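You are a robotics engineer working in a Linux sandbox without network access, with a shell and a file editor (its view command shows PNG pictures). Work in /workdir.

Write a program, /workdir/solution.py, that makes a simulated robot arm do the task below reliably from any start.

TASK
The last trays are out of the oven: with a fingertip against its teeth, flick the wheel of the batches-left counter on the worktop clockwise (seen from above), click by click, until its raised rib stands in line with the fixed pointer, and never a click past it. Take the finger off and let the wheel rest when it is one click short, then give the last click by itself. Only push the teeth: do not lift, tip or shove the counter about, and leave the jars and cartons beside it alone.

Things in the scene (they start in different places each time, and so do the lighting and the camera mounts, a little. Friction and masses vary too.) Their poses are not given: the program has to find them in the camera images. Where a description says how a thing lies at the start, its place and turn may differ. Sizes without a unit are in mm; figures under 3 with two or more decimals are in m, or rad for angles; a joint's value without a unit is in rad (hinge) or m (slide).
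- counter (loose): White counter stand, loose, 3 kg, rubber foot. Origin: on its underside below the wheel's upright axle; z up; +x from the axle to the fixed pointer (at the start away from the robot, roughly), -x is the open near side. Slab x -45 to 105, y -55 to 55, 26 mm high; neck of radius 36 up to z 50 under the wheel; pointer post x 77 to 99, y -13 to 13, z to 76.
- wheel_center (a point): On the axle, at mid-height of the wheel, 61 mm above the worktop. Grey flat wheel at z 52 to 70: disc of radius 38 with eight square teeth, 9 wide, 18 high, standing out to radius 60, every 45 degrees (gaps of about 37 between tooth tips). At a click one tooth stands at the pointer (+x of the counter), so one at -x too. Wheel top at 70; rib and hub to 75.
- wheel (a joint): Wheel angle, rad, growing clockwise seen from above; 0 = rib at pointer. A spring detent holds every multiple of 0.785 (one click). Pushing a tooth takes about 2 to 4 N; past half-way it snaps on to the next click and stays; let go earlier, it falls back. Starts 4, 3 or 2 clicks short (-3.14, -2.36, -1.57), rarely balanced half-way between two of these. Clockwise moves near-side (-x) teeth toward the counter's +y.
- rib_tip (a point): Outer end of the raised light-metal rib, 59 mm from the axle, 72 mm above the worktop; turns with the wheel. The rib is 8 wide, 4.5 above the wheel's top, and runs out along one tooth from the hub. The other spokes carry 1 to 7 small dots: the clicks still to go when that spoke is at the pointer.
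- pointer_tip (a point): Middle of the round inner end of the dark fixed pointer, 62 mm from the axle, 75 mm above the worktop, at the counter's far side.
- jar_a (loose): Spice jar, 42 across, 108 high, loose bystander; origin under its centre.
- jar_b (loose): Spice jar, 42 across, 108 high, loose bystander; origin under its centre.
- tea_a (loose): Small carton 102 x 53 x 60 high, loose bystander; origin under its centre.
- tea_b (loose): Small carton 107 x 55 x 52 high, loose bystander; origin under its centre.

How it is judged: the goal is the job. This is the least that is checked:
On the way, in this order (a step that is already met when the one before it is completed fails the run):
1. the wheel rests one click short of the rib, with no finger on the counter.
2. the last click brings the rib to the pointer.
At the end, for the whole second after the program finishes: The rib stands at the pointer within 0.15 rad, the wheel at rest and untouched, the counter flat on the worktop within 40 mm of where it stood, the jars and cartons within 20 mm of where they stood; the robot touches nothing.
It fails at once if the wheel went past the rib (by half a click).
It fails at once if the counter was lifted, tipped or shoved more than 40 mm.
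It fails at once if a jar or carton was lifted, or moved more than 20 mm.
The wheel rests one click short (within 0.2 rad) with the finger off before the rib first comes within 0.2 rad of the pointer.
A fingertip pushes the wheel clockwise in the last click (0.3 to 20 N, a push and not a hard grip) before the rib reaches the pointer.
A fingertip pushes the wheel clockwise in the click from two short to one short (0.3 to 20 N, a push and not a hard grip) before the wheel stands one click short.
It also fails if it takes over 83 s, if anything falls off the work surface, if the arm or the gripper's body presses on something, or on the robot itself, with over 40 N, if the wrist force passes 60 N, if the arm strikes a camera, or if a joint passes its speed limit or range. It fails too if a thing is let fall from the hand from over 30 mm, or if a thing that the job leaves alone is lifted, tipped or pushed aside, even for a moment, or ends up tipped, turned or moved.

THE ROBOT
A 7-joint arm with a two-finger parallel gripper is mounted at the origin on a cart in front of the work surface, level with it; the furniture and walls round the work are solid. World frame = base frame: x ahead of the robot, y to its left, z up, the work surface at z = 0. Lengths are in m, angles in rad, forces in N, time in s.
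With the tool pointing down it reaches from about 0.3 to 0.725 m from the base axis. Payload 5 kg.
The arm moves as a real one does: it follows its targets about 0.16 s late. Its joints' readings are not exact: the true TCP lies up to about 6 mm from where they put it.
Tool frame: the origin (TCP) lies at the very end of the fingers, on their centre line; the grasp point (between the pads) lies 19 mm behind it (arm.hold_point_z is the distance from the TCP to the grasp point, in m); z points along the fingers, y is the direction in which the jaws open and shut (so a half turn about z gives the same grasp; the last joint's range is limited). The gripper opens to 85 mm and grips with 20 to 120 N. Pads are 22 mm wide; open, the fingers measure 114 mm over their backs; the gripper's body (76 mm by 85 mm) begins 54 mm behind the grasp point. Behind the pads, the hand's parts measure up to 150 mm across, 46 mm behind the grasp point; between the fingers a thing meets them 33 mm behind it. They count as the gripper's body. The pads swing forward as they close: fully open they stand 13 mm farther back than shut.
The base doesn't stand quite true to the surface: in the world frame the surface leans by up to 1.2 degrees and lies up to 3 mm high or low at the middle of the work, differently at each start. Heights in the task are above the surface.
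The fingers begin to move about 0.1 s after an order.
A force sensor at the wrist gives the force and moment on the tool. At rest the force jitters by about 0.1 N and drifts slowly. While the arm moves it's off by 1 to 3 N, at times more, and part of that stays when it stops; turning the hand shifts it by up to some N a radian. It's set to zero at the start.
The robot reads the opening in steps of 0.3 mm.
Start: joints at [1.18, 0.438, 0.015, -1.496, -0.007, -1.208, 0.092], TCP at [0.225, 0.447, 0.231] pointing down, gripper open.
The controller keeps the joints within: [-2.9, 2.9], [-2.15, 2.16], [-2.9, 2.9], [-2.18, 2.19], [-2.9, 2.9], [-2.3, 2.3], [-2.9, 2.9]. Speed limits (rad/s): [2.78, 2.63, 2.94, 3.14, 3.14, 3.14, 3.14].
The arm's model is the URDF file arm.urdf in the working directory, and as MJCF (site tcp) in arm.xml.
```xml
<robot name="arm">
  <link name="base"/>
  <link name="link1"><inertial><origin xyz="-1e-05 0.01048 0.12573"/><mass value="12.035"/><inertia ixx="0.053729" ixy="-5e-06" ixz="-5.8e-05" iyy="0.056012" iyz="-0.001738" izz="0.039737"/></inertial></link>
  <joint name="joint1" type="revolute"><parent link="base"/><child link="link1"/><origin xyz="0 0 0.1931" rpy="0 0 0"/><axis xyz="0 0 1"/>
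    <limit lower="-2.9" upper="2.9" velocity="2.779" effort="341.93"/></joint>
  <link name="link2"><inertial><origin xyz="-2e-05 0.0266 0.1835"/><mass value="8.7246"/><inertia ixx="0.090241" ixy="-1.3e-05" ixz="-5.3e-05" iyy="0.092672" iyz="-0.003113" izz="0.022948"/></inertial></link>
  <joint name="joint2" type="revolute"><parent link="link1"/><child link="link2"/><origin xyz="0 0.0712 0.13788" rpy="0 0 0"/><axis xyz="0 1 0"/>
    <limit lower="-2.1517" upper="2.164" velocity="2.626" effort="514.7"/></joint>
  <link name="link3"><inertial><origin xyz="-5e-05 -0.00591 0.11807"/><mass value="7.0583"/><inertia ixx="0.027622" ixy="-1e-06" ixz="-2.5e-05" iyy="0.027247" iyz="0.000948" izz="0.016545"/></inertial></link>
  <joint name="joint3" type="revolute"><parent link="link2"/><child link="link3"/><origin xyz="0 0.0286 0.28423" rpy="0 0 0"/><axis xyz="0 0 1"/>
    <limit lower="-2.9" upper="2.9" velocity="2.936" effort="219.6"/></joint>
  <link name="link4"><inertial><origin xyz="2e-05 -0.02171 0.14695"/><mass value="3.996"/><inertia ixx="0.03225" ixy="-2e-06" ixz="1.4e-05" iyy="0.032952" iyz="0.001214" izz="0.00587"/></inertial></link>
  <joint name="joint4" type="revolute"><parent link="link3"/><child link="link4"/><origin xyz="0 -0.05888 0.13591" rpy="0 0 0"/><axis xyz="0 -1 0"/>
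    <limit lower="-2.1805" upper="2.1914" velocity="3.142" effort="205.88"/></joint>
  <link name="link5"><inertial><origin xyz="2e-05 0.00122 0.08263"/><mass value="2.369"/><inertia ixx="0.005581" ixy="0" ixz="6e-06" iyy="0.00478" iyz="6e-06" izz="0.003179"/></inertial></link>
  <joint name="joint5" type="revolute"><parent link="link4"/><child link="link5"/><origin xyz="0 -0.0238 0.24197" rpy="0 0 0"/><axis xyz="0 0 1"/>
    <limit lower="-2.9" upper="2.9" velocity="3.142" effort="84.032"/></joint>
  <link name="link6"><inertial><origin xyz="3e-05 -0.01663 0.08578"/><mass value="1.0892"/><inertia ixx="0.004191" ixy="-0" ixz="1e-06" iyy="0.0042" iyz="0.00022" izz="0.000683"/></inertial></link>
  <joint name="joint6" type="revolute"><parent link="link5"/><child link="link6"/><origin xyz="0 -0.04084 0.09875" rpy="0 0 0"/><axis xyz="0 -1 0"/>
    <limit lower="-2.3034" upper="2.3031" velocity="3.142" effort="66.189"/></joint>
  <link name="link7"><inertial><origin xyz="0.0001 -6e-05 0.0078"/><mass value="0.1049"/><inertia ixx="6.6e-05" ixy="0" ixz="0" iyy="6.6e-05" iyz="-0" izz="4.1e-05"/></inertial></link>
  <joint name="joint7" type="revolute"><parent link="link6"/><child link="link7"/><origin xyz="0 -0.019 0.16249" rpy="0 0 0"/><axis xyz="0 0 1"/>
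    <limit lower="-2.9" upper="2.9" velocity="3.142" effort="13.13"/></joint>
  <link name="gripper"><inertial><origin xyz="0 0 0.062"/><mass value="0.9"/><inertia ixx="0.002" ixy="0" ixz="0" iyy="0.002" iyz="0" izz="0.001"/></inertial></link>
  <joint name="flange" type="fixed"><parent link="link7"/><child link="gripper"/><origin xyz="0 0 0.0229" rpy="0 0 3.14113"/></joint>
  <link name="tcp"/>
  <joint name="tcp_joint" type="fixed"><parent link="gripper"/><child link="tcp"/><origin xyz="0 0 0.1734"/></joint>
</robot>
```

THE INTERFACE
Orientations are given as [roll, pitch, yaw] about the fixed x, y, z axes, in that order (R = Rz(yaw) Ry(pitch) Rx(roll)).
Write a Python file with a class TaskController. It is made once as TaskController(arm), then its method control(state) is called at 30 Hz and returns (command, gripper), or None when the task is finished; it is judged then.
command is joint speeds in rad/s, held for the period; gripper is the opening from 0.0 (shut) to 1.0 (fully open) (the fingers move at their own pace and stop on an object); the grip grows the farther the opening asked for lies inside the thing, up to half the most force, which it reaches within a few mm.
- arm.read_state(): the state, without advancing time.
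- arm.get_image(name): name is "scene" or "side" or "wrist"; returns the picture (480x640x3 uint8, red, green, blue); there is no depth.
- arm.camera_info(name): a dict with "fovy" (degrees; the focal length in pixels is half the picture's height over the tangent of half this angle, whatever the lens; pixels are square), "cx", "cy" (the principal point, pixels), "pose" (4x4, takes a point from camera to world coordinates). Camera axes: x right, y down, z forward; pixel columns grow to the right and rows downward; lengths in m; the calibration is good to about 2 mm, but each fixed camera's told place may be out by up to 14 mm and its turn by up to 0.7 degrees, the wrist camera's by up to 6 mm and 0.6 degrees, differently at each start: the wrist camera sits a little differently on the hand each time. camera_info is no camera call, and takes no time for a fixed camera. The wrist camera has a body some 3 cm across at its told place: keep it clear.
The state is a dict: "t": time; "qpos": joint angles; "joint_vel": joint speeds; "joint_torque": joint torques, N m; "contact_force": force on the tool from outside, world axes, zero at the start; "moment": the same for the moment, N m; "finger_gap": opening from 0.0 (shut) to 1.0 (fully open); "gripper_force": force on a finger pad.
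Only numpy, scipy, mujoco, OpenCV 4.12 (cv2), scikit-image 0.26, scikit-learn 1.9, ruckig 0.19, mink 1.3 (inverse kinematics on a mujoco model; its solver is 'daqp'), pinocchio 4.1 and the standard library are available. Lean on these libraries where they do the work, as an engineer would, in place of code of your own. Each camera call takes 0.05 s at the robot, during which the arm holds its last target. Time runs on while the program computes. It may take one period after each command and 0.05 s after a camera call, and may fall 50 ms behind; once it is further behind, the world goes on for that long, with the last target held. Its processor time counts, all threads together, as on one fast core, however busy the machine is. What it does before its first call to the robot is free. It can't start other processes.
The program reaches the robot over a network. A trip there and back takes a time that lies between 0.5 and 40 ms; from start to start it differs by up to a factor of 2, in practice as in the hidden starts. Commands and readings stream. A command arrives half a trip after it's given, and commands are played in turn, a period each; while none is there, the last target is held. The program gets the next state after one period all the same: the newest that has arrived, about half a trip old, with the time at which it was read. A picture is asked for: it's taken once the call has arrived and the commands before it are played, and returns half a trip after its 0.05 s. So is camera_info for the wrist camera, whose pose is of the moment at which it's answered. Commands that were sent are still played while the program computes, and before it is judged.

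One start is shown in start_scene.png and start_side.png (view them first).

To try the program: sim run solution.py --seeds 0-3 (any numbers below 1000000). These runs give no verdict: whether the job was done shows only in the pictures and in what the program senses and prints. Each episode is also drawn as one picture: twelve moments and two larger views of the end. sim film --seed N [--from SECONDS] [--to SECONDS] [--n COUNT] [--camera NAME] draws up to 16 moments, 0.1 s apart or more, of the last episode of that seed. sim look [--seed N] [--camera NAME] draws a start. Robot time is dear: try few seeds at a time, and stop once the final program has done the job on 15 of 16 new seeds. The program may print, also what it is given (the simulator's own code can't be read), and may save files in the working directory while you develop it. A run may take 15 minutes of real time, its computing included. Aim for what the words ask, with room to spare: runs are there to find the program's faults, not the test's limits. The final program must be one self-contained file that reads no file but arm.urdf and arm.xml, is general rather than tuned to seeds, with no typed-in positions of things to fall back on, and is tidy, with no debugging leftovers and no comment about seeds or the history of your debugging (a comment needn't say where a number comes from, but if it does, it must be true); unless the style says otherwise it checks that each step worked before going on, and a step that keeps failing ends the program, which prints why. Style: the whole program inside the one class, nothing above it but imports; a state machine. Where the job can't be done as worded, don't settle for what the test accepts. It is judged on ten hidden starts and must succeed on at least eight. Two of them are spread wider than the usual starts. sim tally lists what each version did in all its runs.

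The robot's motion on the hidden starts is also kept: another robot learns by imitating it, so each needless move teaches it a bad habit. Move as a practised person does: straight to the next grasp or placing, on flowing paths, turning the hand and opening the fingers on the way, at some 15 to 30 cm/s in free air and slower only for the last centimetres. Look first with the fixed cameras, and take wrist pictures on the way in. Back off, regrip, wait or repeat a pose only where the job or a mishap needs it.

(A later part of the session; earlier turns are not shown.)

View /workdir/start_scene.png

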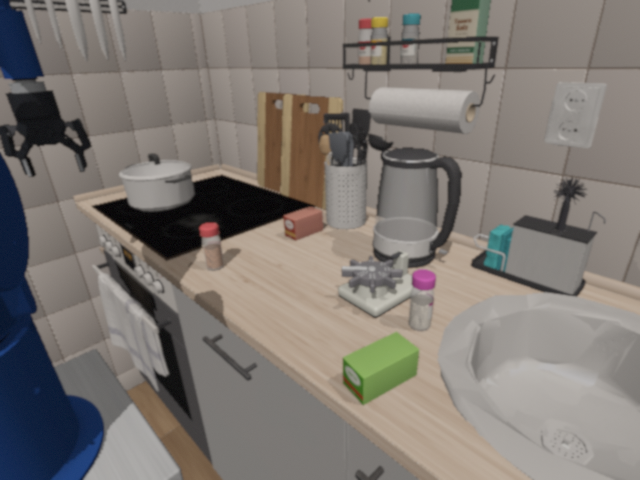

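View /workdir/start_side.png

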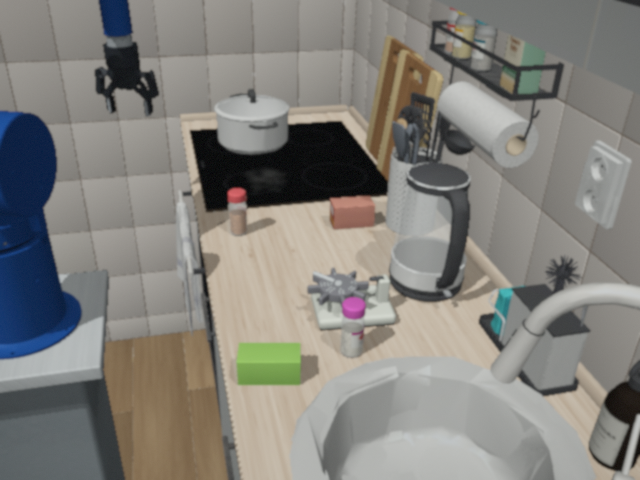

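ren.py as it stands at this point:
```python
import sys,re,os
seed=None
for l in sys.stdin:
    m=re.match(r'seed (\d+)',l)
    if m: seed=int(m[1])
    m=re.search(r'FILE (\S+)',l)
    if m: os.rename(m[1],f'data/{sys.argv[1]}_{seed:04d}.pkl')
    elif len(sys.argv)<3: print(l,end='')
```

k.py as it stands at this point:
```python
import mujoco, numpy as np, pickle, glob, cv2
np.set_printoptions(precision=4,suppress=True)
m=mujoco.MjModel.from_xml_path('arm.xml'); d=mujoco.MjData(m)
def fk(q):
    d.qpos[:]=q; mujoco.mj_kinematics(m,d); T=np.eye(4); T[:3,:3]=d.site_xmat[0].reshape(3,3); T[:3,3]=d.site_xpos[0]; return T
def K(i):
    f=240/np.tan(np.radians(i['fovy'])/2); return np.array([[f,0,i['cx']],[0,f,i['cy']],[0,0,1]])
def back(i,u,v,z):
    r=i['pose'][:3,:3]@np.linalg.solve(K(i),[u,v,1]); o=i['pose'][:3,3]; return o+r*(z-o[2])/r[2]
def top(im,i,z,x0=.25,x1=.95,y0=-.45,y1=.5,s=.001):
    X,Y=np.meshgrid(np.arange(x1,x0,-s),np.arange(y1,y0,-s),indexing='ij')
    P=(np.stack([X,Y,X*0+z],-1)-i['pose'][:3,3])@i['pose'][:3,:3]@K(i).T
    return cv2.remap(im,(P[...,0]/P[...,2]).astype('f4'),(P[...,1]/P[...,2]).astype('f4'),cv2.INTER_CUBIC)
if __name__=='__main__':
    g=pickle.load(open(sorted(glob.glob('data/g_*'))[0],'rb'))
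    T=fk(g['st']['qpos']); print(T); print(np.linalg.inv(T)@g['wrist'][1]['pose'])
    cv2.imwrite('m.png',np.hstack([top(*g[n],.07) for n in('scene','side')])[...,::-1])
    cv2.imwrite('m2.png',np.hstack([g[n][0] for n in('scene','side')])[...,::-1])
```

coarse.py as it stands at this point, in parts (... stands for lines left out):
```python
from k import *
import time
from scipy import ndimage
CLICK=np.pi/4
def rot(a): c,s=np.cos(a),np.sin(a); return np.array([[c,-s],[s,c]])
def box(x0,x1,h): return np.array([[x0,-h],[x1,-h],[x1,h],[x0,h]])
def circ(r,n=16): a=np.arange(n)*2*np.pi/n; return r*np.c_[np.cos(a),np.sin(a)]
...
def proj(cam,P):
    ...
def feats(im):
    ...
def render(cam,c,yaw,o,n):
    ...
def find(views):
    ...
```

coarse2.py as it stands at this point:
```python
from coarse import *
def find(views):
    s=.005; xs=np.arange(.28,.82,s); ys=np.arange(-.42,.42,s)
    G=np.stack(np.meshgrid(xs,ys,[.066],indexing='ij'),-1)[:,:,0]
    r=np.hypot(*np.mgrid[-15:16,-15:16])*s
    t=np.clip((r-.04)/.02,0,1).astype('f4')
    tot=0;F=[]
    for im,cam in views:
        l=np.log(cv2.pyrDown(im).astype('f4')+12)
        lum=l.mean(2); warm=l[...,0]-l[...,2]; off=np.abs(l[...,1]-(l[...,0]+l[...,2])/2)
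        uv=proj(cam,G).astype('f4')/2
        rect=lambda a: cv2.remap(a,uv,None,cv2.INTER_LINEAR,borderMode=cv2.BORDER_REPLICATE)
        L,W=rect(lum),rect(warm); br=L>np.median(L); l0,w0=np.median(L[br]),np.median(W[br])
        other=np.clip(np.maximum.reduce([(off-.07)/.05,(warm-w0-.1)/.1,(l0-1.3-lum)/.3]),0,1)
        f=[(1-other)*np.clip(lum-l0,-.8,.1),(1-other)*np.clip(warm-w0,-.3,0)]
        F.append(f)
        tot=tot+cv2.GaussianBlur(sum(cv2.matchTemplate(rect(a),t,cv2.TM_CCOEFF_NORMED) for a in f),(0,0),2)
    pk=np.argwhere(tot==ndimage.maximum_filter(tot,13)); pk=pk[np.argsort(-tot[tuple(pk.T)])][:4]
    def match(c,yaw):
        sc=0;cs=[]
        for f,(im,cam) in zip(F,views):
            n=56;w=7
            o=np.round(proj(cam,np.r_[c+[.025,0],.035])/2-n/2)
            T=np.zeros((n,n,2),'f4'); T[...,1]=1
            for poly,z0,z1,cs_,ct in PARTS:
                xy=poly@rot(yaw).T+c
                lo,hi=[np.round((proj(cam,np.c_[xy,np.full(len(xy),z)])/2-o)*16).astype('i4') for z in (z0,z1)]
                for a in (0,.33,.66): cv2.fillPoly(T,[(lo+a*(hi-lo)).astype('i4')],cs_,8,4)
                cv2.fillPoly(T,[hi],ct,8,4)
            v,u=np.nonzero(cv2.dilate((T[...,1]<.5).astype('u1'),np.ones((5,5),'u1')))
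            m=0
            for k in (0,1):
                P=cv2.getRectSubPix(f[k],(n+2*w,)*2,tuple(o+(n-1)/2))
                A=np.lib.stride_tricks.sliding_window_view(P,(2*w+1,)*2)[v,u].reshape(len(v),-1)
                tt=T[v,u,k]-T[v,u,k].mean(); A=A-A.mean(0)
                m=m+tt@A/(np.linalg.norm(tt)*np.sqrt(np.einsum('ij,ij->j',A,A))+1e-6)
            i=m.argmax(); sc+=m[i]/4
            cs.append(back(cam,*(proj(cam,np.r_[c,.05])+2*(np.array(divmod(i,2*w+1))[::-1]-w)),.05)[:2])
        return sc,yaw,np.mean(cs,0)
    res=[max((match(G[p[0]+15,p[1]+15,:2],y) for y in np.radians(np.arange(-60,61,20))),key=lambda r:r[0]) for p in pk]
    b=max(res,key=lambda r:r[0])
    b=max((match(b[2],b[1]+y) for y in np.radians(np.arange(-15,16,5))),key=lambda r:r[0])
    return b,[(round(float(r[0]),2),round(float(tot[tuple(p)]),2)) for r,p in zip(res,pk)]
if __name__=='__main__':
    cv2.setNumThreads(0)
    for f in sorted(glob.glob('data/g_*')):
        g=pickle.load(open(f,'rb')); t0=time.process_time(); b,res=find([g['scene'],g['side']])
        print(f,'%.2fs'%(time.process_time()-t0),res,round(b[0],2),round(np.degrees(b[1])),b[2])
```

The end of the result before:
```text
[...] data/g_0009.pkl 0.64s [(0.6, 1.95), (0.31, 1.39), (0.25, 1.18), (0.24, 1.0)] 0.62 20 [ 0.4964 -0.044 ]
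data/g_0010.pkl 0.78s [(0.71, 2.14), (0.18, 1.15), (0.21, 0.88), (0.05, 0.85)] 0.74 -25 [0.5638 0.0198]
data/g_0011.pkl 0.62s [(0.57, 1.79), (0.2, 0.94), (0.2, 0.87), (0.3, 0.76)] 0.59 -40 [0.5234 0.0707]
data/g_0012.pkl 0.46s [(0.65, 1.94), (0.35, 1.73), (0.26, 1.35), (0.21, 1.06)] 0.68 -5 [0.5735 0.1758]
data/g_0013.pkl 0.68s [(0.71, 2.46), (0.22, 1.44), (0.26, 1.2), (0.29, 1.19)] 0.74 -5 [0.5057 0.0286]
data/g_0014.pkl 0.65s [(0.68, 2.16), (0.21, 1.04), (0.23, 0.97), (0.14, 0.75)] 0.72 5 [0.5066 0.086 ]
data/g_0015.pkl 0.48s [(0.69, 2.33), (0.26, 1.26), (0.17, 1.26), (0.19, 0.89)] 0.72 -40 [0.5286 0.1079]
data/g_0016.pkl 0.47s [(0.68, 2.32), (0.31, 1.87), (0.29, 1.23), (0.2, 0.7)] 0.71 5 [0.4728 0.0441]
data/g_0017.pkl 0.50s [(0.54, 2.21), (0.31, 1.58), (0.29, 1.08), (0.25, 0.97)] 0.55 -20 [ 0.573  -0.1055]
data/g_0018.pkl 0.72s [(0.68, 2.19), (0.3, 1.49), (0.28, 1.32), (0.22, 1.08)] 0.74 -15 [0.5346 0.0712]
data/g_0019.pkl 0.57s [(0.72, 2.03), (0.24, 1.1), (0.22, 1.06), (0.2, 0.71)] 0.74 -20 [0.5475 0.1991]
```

```bash
cd /workdir; python - <<'E'
src=open('k.py').read().split("if __name__")[0]+open('coarse.py').read().split("def find")[0].replace("from k import *","")+open('coarse2.py').read().split("if __name__")[0].replace("from coarse import *","")
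src+='''
import mink, ruckig
class TaskController:
    def __init__(s,arm):
        s.arm=arm; s.cfg=mink.Configuration(m); s.task=mink.FrameTask('tcp','site',1.0,.3); s.post=mink.PostureTask(m,cost=[0,0,.01,0,0,0,0]); s.post.set_target(np.zeros(7))
        s.g=s.run(); s.log=[]; s.pics=[]
    def control(s,st):
        s.st=st
        r=next(s.g,None)
        s.log.append((st,s.cfg.q.copy()))
        if r is None:
            f=f'data/t_{time.time():.3f}.pkl'; pickle.dump(dict(log=s.log,pics=s.pics,fixed=s.views,b=s.b),open(f,'wb')); print('FILE',f)
        return r
    def pic(s):
        t0=s.st['t']; im=s.arm.get_image('wrist'); s1=s.arm.read_state(); ci=s.arm.camera_info('wrist'); s2=s.arm.read_state()
        s.pics.append((im,ci,s.st,s1,s2)); print('pic',t0,s1['t'],s2['t'])
    def step(s):
        s.otg.update(s.inp,s.out); s.out.pass_to_input(s.inp); x,y,z,a=s.inp.current_position
        c,sn=np.cos(a),np.sin(a); T=np.array([[c,sn,0,x-.055*c],[sn,-c,0,y-.055*sn],[0,0,-1,z],[0,0,0,1]])
        s.task.set_target(mink.SE3.from_matrix(T)); v=mink.solve_ik(s.cfg,[s.task,s.post],1/30,'daqp',1e-6); s.cfg.integrate_inplace(v,1/30)
        return v,0.01
    def run(s):
        s.views=[(s.arm.get_image(n),s.arm.camera_info(n)) for n in ('scene','side')]
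        s.b,_=find(s.views); _,yaw,c=s.b
        s.cfg.update(s.st['qpos']); T=fk(s.st['qpos']); a=np.arctan2(T[1,0],T[0,0])
        s.otg=ruckig.Ruckig(4,1/30); s.inp=ruckig.InputParameter(4); s.out=ruckig.OutputParameter(4)
        s.inp.current_position=[*(T[:3,3]+.055*T[:3,0]),a]; s.inp.max_velocity=[.25,.25,.15,1.2]; s.inp.max_acceleration=[.6,.6,.6,4]; s.inp.max_jerk=[4,4,4,30]
        s.inp.synchronization=ruckig.Synchronization.Phase
        s.inp.target_position=[*c,.16,yaw+np.pi/8]
        while np.linalg.norm(np.array(s.inp.current_position[:2])-c)>.05: yield s.step()
        s.inp.target_position=[*c,.10,yaw+np.pi/8]
        for i in range(8): yield s.step()
        s.pic()
        for i in range(8): yield s.step()
        s.pic()
        for i in range(24): yield s.step()
        s.pic()
        s.close=[(s.arm.get_image(n),s.arm.camera_info(n)) for n in ('scene','side')]; s.views+=s.close
'''
open('exp1.py','w').write(src)
E
sim run exp1.py --seeds 0-2 | python ren.py a; sim run exp1.py --seeds 9-11 | python ren.py a;  python -c "
from k import *
G=[pickle.load(open(f,'rb')) for f in sorted(glob.glob('data/a_*'))]
cv2.imwrite('m.png',np.vstack([np.hstack([p[0] for p in g['pics']]) for g in G[:3]])[...,::-1])
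cv2.imwrite('m2.png',np.vstack([np.hstack([p[0] for p in g['pics']]) for g in G[3:]])[...,::-1])
"
```

View /workdir/m.png

View /workdir/m2.png

```text
seed 0: ran (5.15 s, 0.09 s of it while the program computed)
  peaks (forces smoothed over 0.04 s; joint_speed as a share of its limit): {'wrist_N': 0.99, 'joint_speed': 0.23}
  printed:
    pic 2.4667 2.525 2.5333
    pic 2.8 2.8583 2.8667
    pic 3.6667 3.7333 3.7333
seed 1: ran (5.15 s, 0.08 s of it while the program computed)
  peaks (forces smoothed over 0.04 s; joint_speed as a share of its limit): {'wrist_N': 1.21, 'joint_speed': 0.24}
  printed:
    pic 2.4667 2.525 2.5333
    pic 2.8 2.8583 2.8667
    pic 3.6667 3.7333 3.7417
seed 2: ran (5.05 s, 0.07 s of it while the program computed)
  peaks (forces smoothed over 0.04 s; joint_speed as a share of its limit): {'wrist_N': 1.14, 'joint_speed': 0.22}
  printed:
    pic 2.3833 2.4417 2.4417
    pic 2.7083 2.7667 2.775
    pic 3.575 3.6333 3.6417
seed 0 drawn, picture: /workdir/pics/film_25_0.png
seed 1 drawn, picture: /workdir/pics/film_25_1.png
seed 2 drawn, picture: /workdir/pics/film_25_2.png
3 run
seed 9: ran (5.4 s, 0.08 s of it while the program computed)
  peaks (forces smoothed over 0.04 s; joint_speed as a share of its limit): {'wrist_N': 1.15, 'joint_speed': 0.25}
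  printed:
    pic 2.725 2.7833 2.7917
    pic 3.0583 3.1167 3.125
    pic 3.925 3.9917 3.9917
seed 10: ran (5.19 s, 0.07 s of it while the program computed)
  peaks (forces smoothed over 0.04 s; joint_speed as a share of its limit): {'wrist_N': 1.06, 'joint_speed': 0.23}
  printed:
    pic 2.4917 2.55 2.5583
    pic 2.825 2.8917 2.9
    pic 3.7 3.7667 3.775
seed 11: ran (4.99 s, 0.08 s of it while the program computed)
  peaks (forces smoothed over 0.04 s; joint_speed as a share of its limit): {'wrist_N': 1.12, 'joint_speed': 0.22}
  printed:
    pic 2.3 2.3583 2.3667
    pic 2.6333 2.7 2.7083
    pic 3.5083 3.5667 3.575
seed 9 drawn, picture: /workdir/pics/film_28_9.png
seed 10 drawn, picture: /workdir/pics/film_28_10.png
seed 11 drawn, picture: /workdir/pics/film_28_11.png
3 run
```

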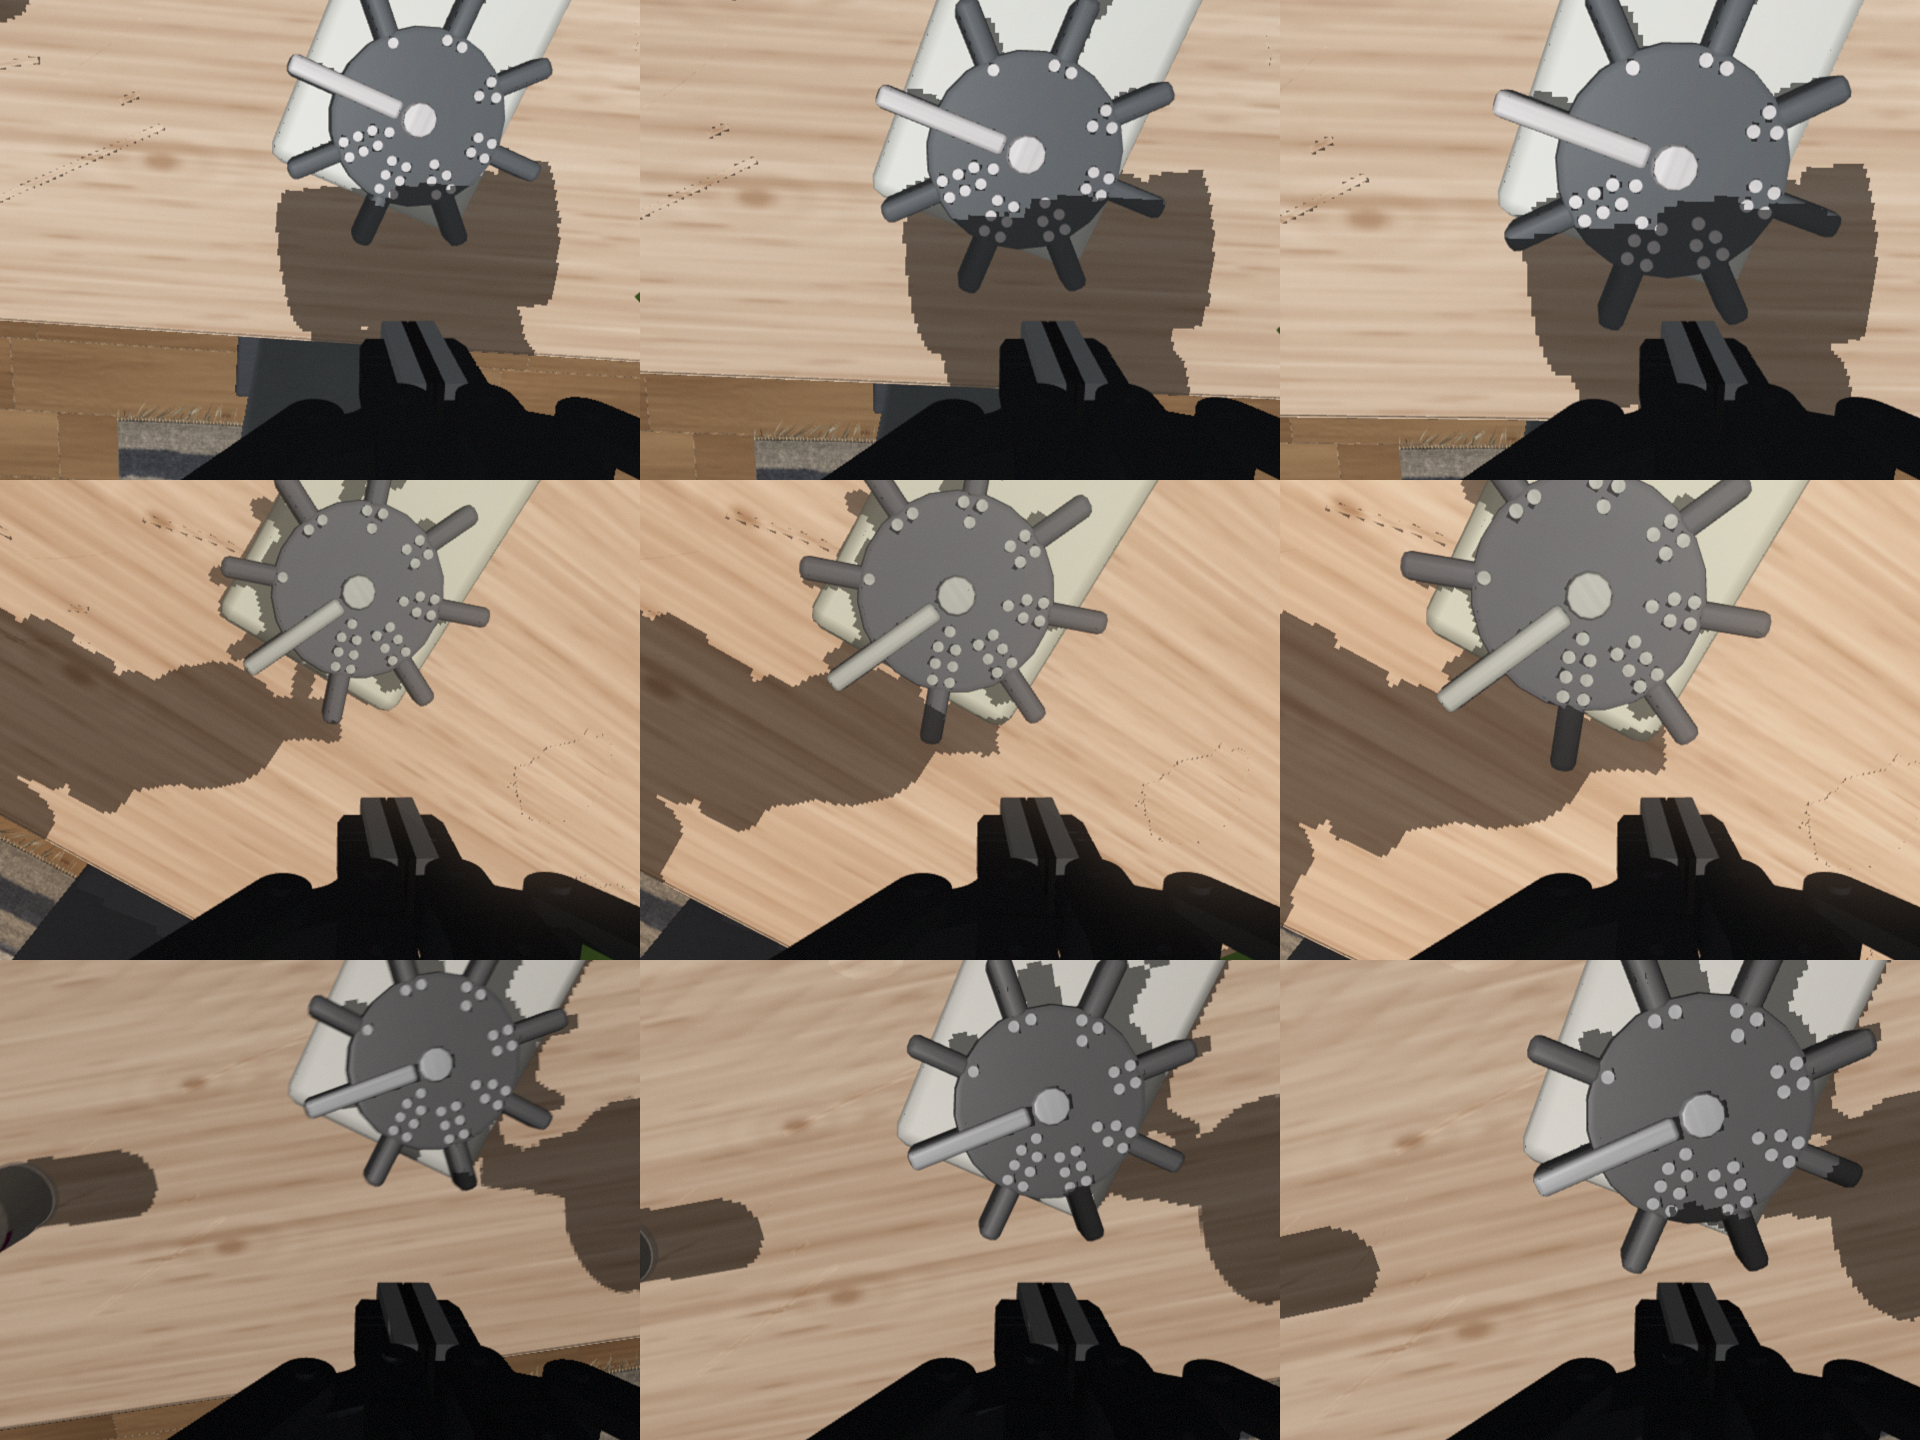

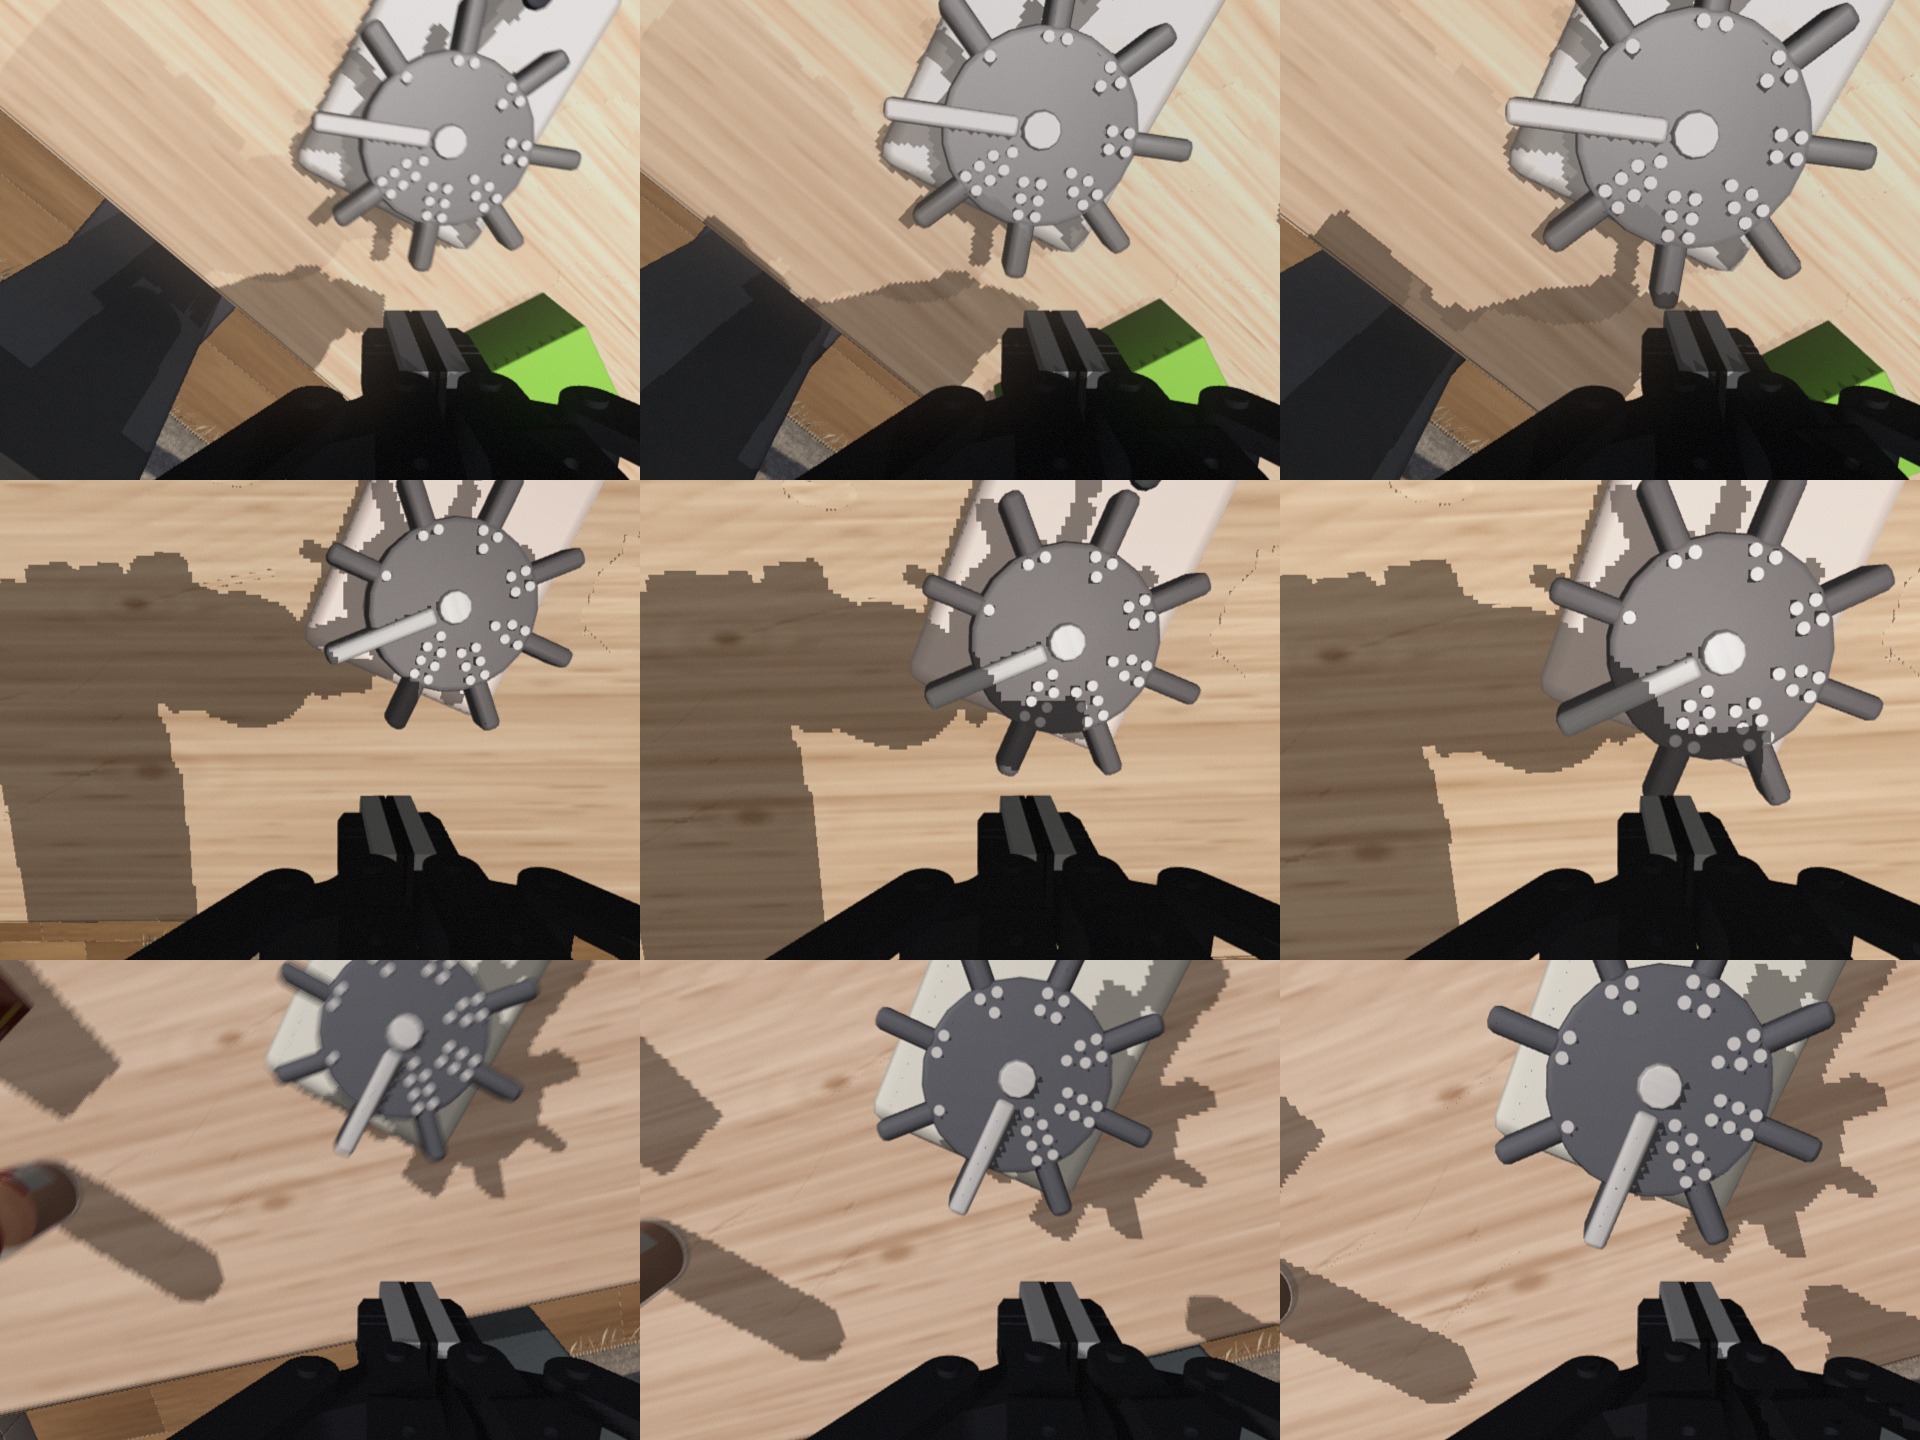

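```bash
cd /workdir; cat > dots.py <<'E'
from coarse import *
G=[pickle.load(open(f,'rb')) for f in sorted(glob.glob('data/a_*'))]
out=[];fin=[]
hub=[(395,168),(309,115),(423,155),(416,134),(444,172),(379,126)]
ribt=[(216,102),(162,222),(256,228),(228,110),(280,243),(313,286)]
for g,h,rt in zip(G,hub,ribt):
    im,ci=g['pics'][2][:2]; c=back(ci,*h,.075); t=back(ci,*rt,.074); a=np.arctan2(*(t-c)[1::-1]); print(c,np.linalg.norm(t-c),g['b'])
    X,Y=np.meshgrid(np.arange(-320,320)*.0002,-np.arange(-320,320)*.0002); xy=np.dstack([X,Y])@rot(a).T+c[:2]
    r=cv2.remap(im,proj(ci,np.dstack([xy,X*0+.07])).astype('f4'),None,cv2.INTER_CUBIC)
    for R in (190,300): cv2.circle(r,(320,320),R,(255,0,0))
    out.append(r)
    fin.append(cv2.resize((255*(im[290:420,320:520]/255)**.5).astype('u1'),None,fx=3.2,fy=3.2,interpolation=cv2.INTER_CUBIC))
cv2.imwrite('m.png',np.vstack([np.hstack(out[:3]),np.hstack(out[3:])])[...,::-1])
cv2.imwrite('m2.png',np.vstack([np.hstack(fin[:3]),np.hstack(fin[3:])])[...,::-1])
for st,q in G[0]['log'][::4]: print(round(st['t'],2),fk(q)[:3,3],fk(st['qpos'])[:3,3],st['contact_force'],round(st['finger_gap'],3),st['gripper_force'])
E
python dots.py
```

View /workdir/m.png

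View /workdir/m2.png

View /workdir/pics/film_25_0.png

```text
[0.4878 0.0294 0.075 ] 0.05837351780227902 (np.float32(0.7490009), np.float64(-0.3490658503988659), array([0.4955, 0.0297]))
[0.5734 0.0577 0.075 ] 0.05799231215813547 (np.float32(0.6346129), np.float64(0.17453292519943295), array([0.5808, 0.0321]))
[0.5422 0.0393 0.075 ] 0.05733202447088232 (np.float32(0.6633868), np.float64(-0.6108652381980153), array([0.5483, 0.0465]))
[ 0.5025 -0.0473  0.075 ] 0.057751950903250256 (np.float32(0.6208824), np.float64(0.3490658503988659), array([ 0.4964, -0.044 ]))
[0.5536 0.0049 0.075 ] 0.056465291403889104 (np.float32(0.74465), np.float64(-0.4363323129985824), array([0.5638, 0.0198]))
[0.529  0.0747 0.075 ] 0.055711043934671835 (np.float32(0.5900123), np.float64(-0.6981317007977318), array([0.5234, 0.0707]))
0.0 [0.2244 0.4464 0.2307] [0.2243 0.4464 0.2308] [0. 0. 0.] 0.999 0.0
0.33 [0.2256 0.4435 0.2302] [0.2243 0.4464 0.2308] [-0.1939  0.2816 -0.2734] 0.973 0.0
0.47 [0.2309 0.4316 0.2283] [0.2252 0.4447 0.2312] [-0.4106  0.2119  0.0693] 0.761 0.0
0.6 [0.2407 0.4097 0.2248] [0.2271 0.4394 0.2289] [-1.07    0.9804 -0.0593] 0.529 0.0
0.73 [0.2542 0.3802 0.2199] [0.234  0.4205 0.2254] [-1.0035 -0.1184 -0.1669] 0.283 0.0
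0.87 [0.2686 0.3494 0.2149] [0.2467 0.3944 0.2221] [ 0.1662 -0.4356 -0.6961] 0.039 0.0
1.0 [0.2831 0.3189 0.2098] [0.261  0.364  0.2176] [ 1.204   0.0725 -0.8244] 0.009 0.0
1.13 [0.2979 0.2886 0.2048] [0.2757 0.3335 0.2128] [ 1.9498  0.3758 -0.2631] 0.009 0.0
1.27 [0.3129 0.2586 0.1997] [0.2905 0.3032 0.2078] [ 1.2863 -0.2862 -0.0909] 0.009 0.0
1.4 [0.3282 0.2287 0.1947] [0.3056 0.2732 0.2028] [ 2.142   0.7495 -0.625 ] 0.009 0.0
1.53 [0.3437 0.1989 0.1896] [0.3208 0.2433 0.1978] [ 1.6977 -0.3101 -0.5219] 0.009 0.0
1.67 [0.3596 0.1694 0.1845] [0.3364 0.2136 0.1928] [ 3.4615 -1.9735 -0.1442] 0.009 0.0
1.8 [0.3757 0.1399 0.1795] [0.3527 0.1844 0.1896] [ 2.3491 -1.0961 -0.5044] 0.009 0.0
1.93 [0.3921 0.1106 0.1744] [0.3695 0.1552 0.1869] [ 4.7693 -1.7754  0.7383] 0.009 0.0
2.07 [0.4088 0.0813 0.1694] [0.3825 0.1242 0.18  ] [ 3.695  -3.1871 -0.6405] 0.009 0.0
2.2 [0.4241 0.0549 0.1648] [0.3981 0.0948 0.1743] [ 2.6152 -3.1991  0.1439] 0.009 0.0
2.33 [0.4326 0.0363 0.1585] [0.4146 0.0671 0.1697] [ 4.7031 -2.0101  0.1464] 0.009 0.0
2.47 [0.4349 0.0271 0.1437] [0.4268 0.0447 0.1641] [ 4.651  -3.4947  0.3779] 0.009 0.0
2.67 [0.4366 0.0261 0.1239] [0.4357 0.0293 0.1507] [ 3.8452 -3.8265  0.0546] 0.009 0.0
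2.8 [0.4384 0.0266 0.1074] [0.44   0.0283 0.1359] [ 5.1209 -3.635  -0.4642] 0.009 0.0
3.0 [0.4401 0.0271 0.1005] [0.4387 0.028  0.1119] [ 3.7456 -4.5721 -0.1037] 0.009 0.0
3.13 [0.4406 0.0273 0.1   ] [0.4404 0.0282 0.1043] [ 4.2609 -3.6806 -0.4023] 0.009 0.0
3.27 [0.4406 0.0273 0.1   ] [0.441  0.0278 0.101 ] [ 4.5097 -3.7357  0.0615] 0.009 0.0
3.4 [0.4406 0.0273 0.1   ] [0.4413 0.0277 0.1008] [ 4.2551 -3.7925  0.1955] 0.009 0.0
3.53 [0.4406 0.0273 0.1   ] [0.4414 0.0277 0.1008] [ 4.2974 -3.5736  0.0835] 0.009 0.0
3.67 [0.4406 0.0273 0.1   ] [0.4414 0.0277 0.1008] [ 4.2505 -3.7001  0.0895] 0.009 0.0
```

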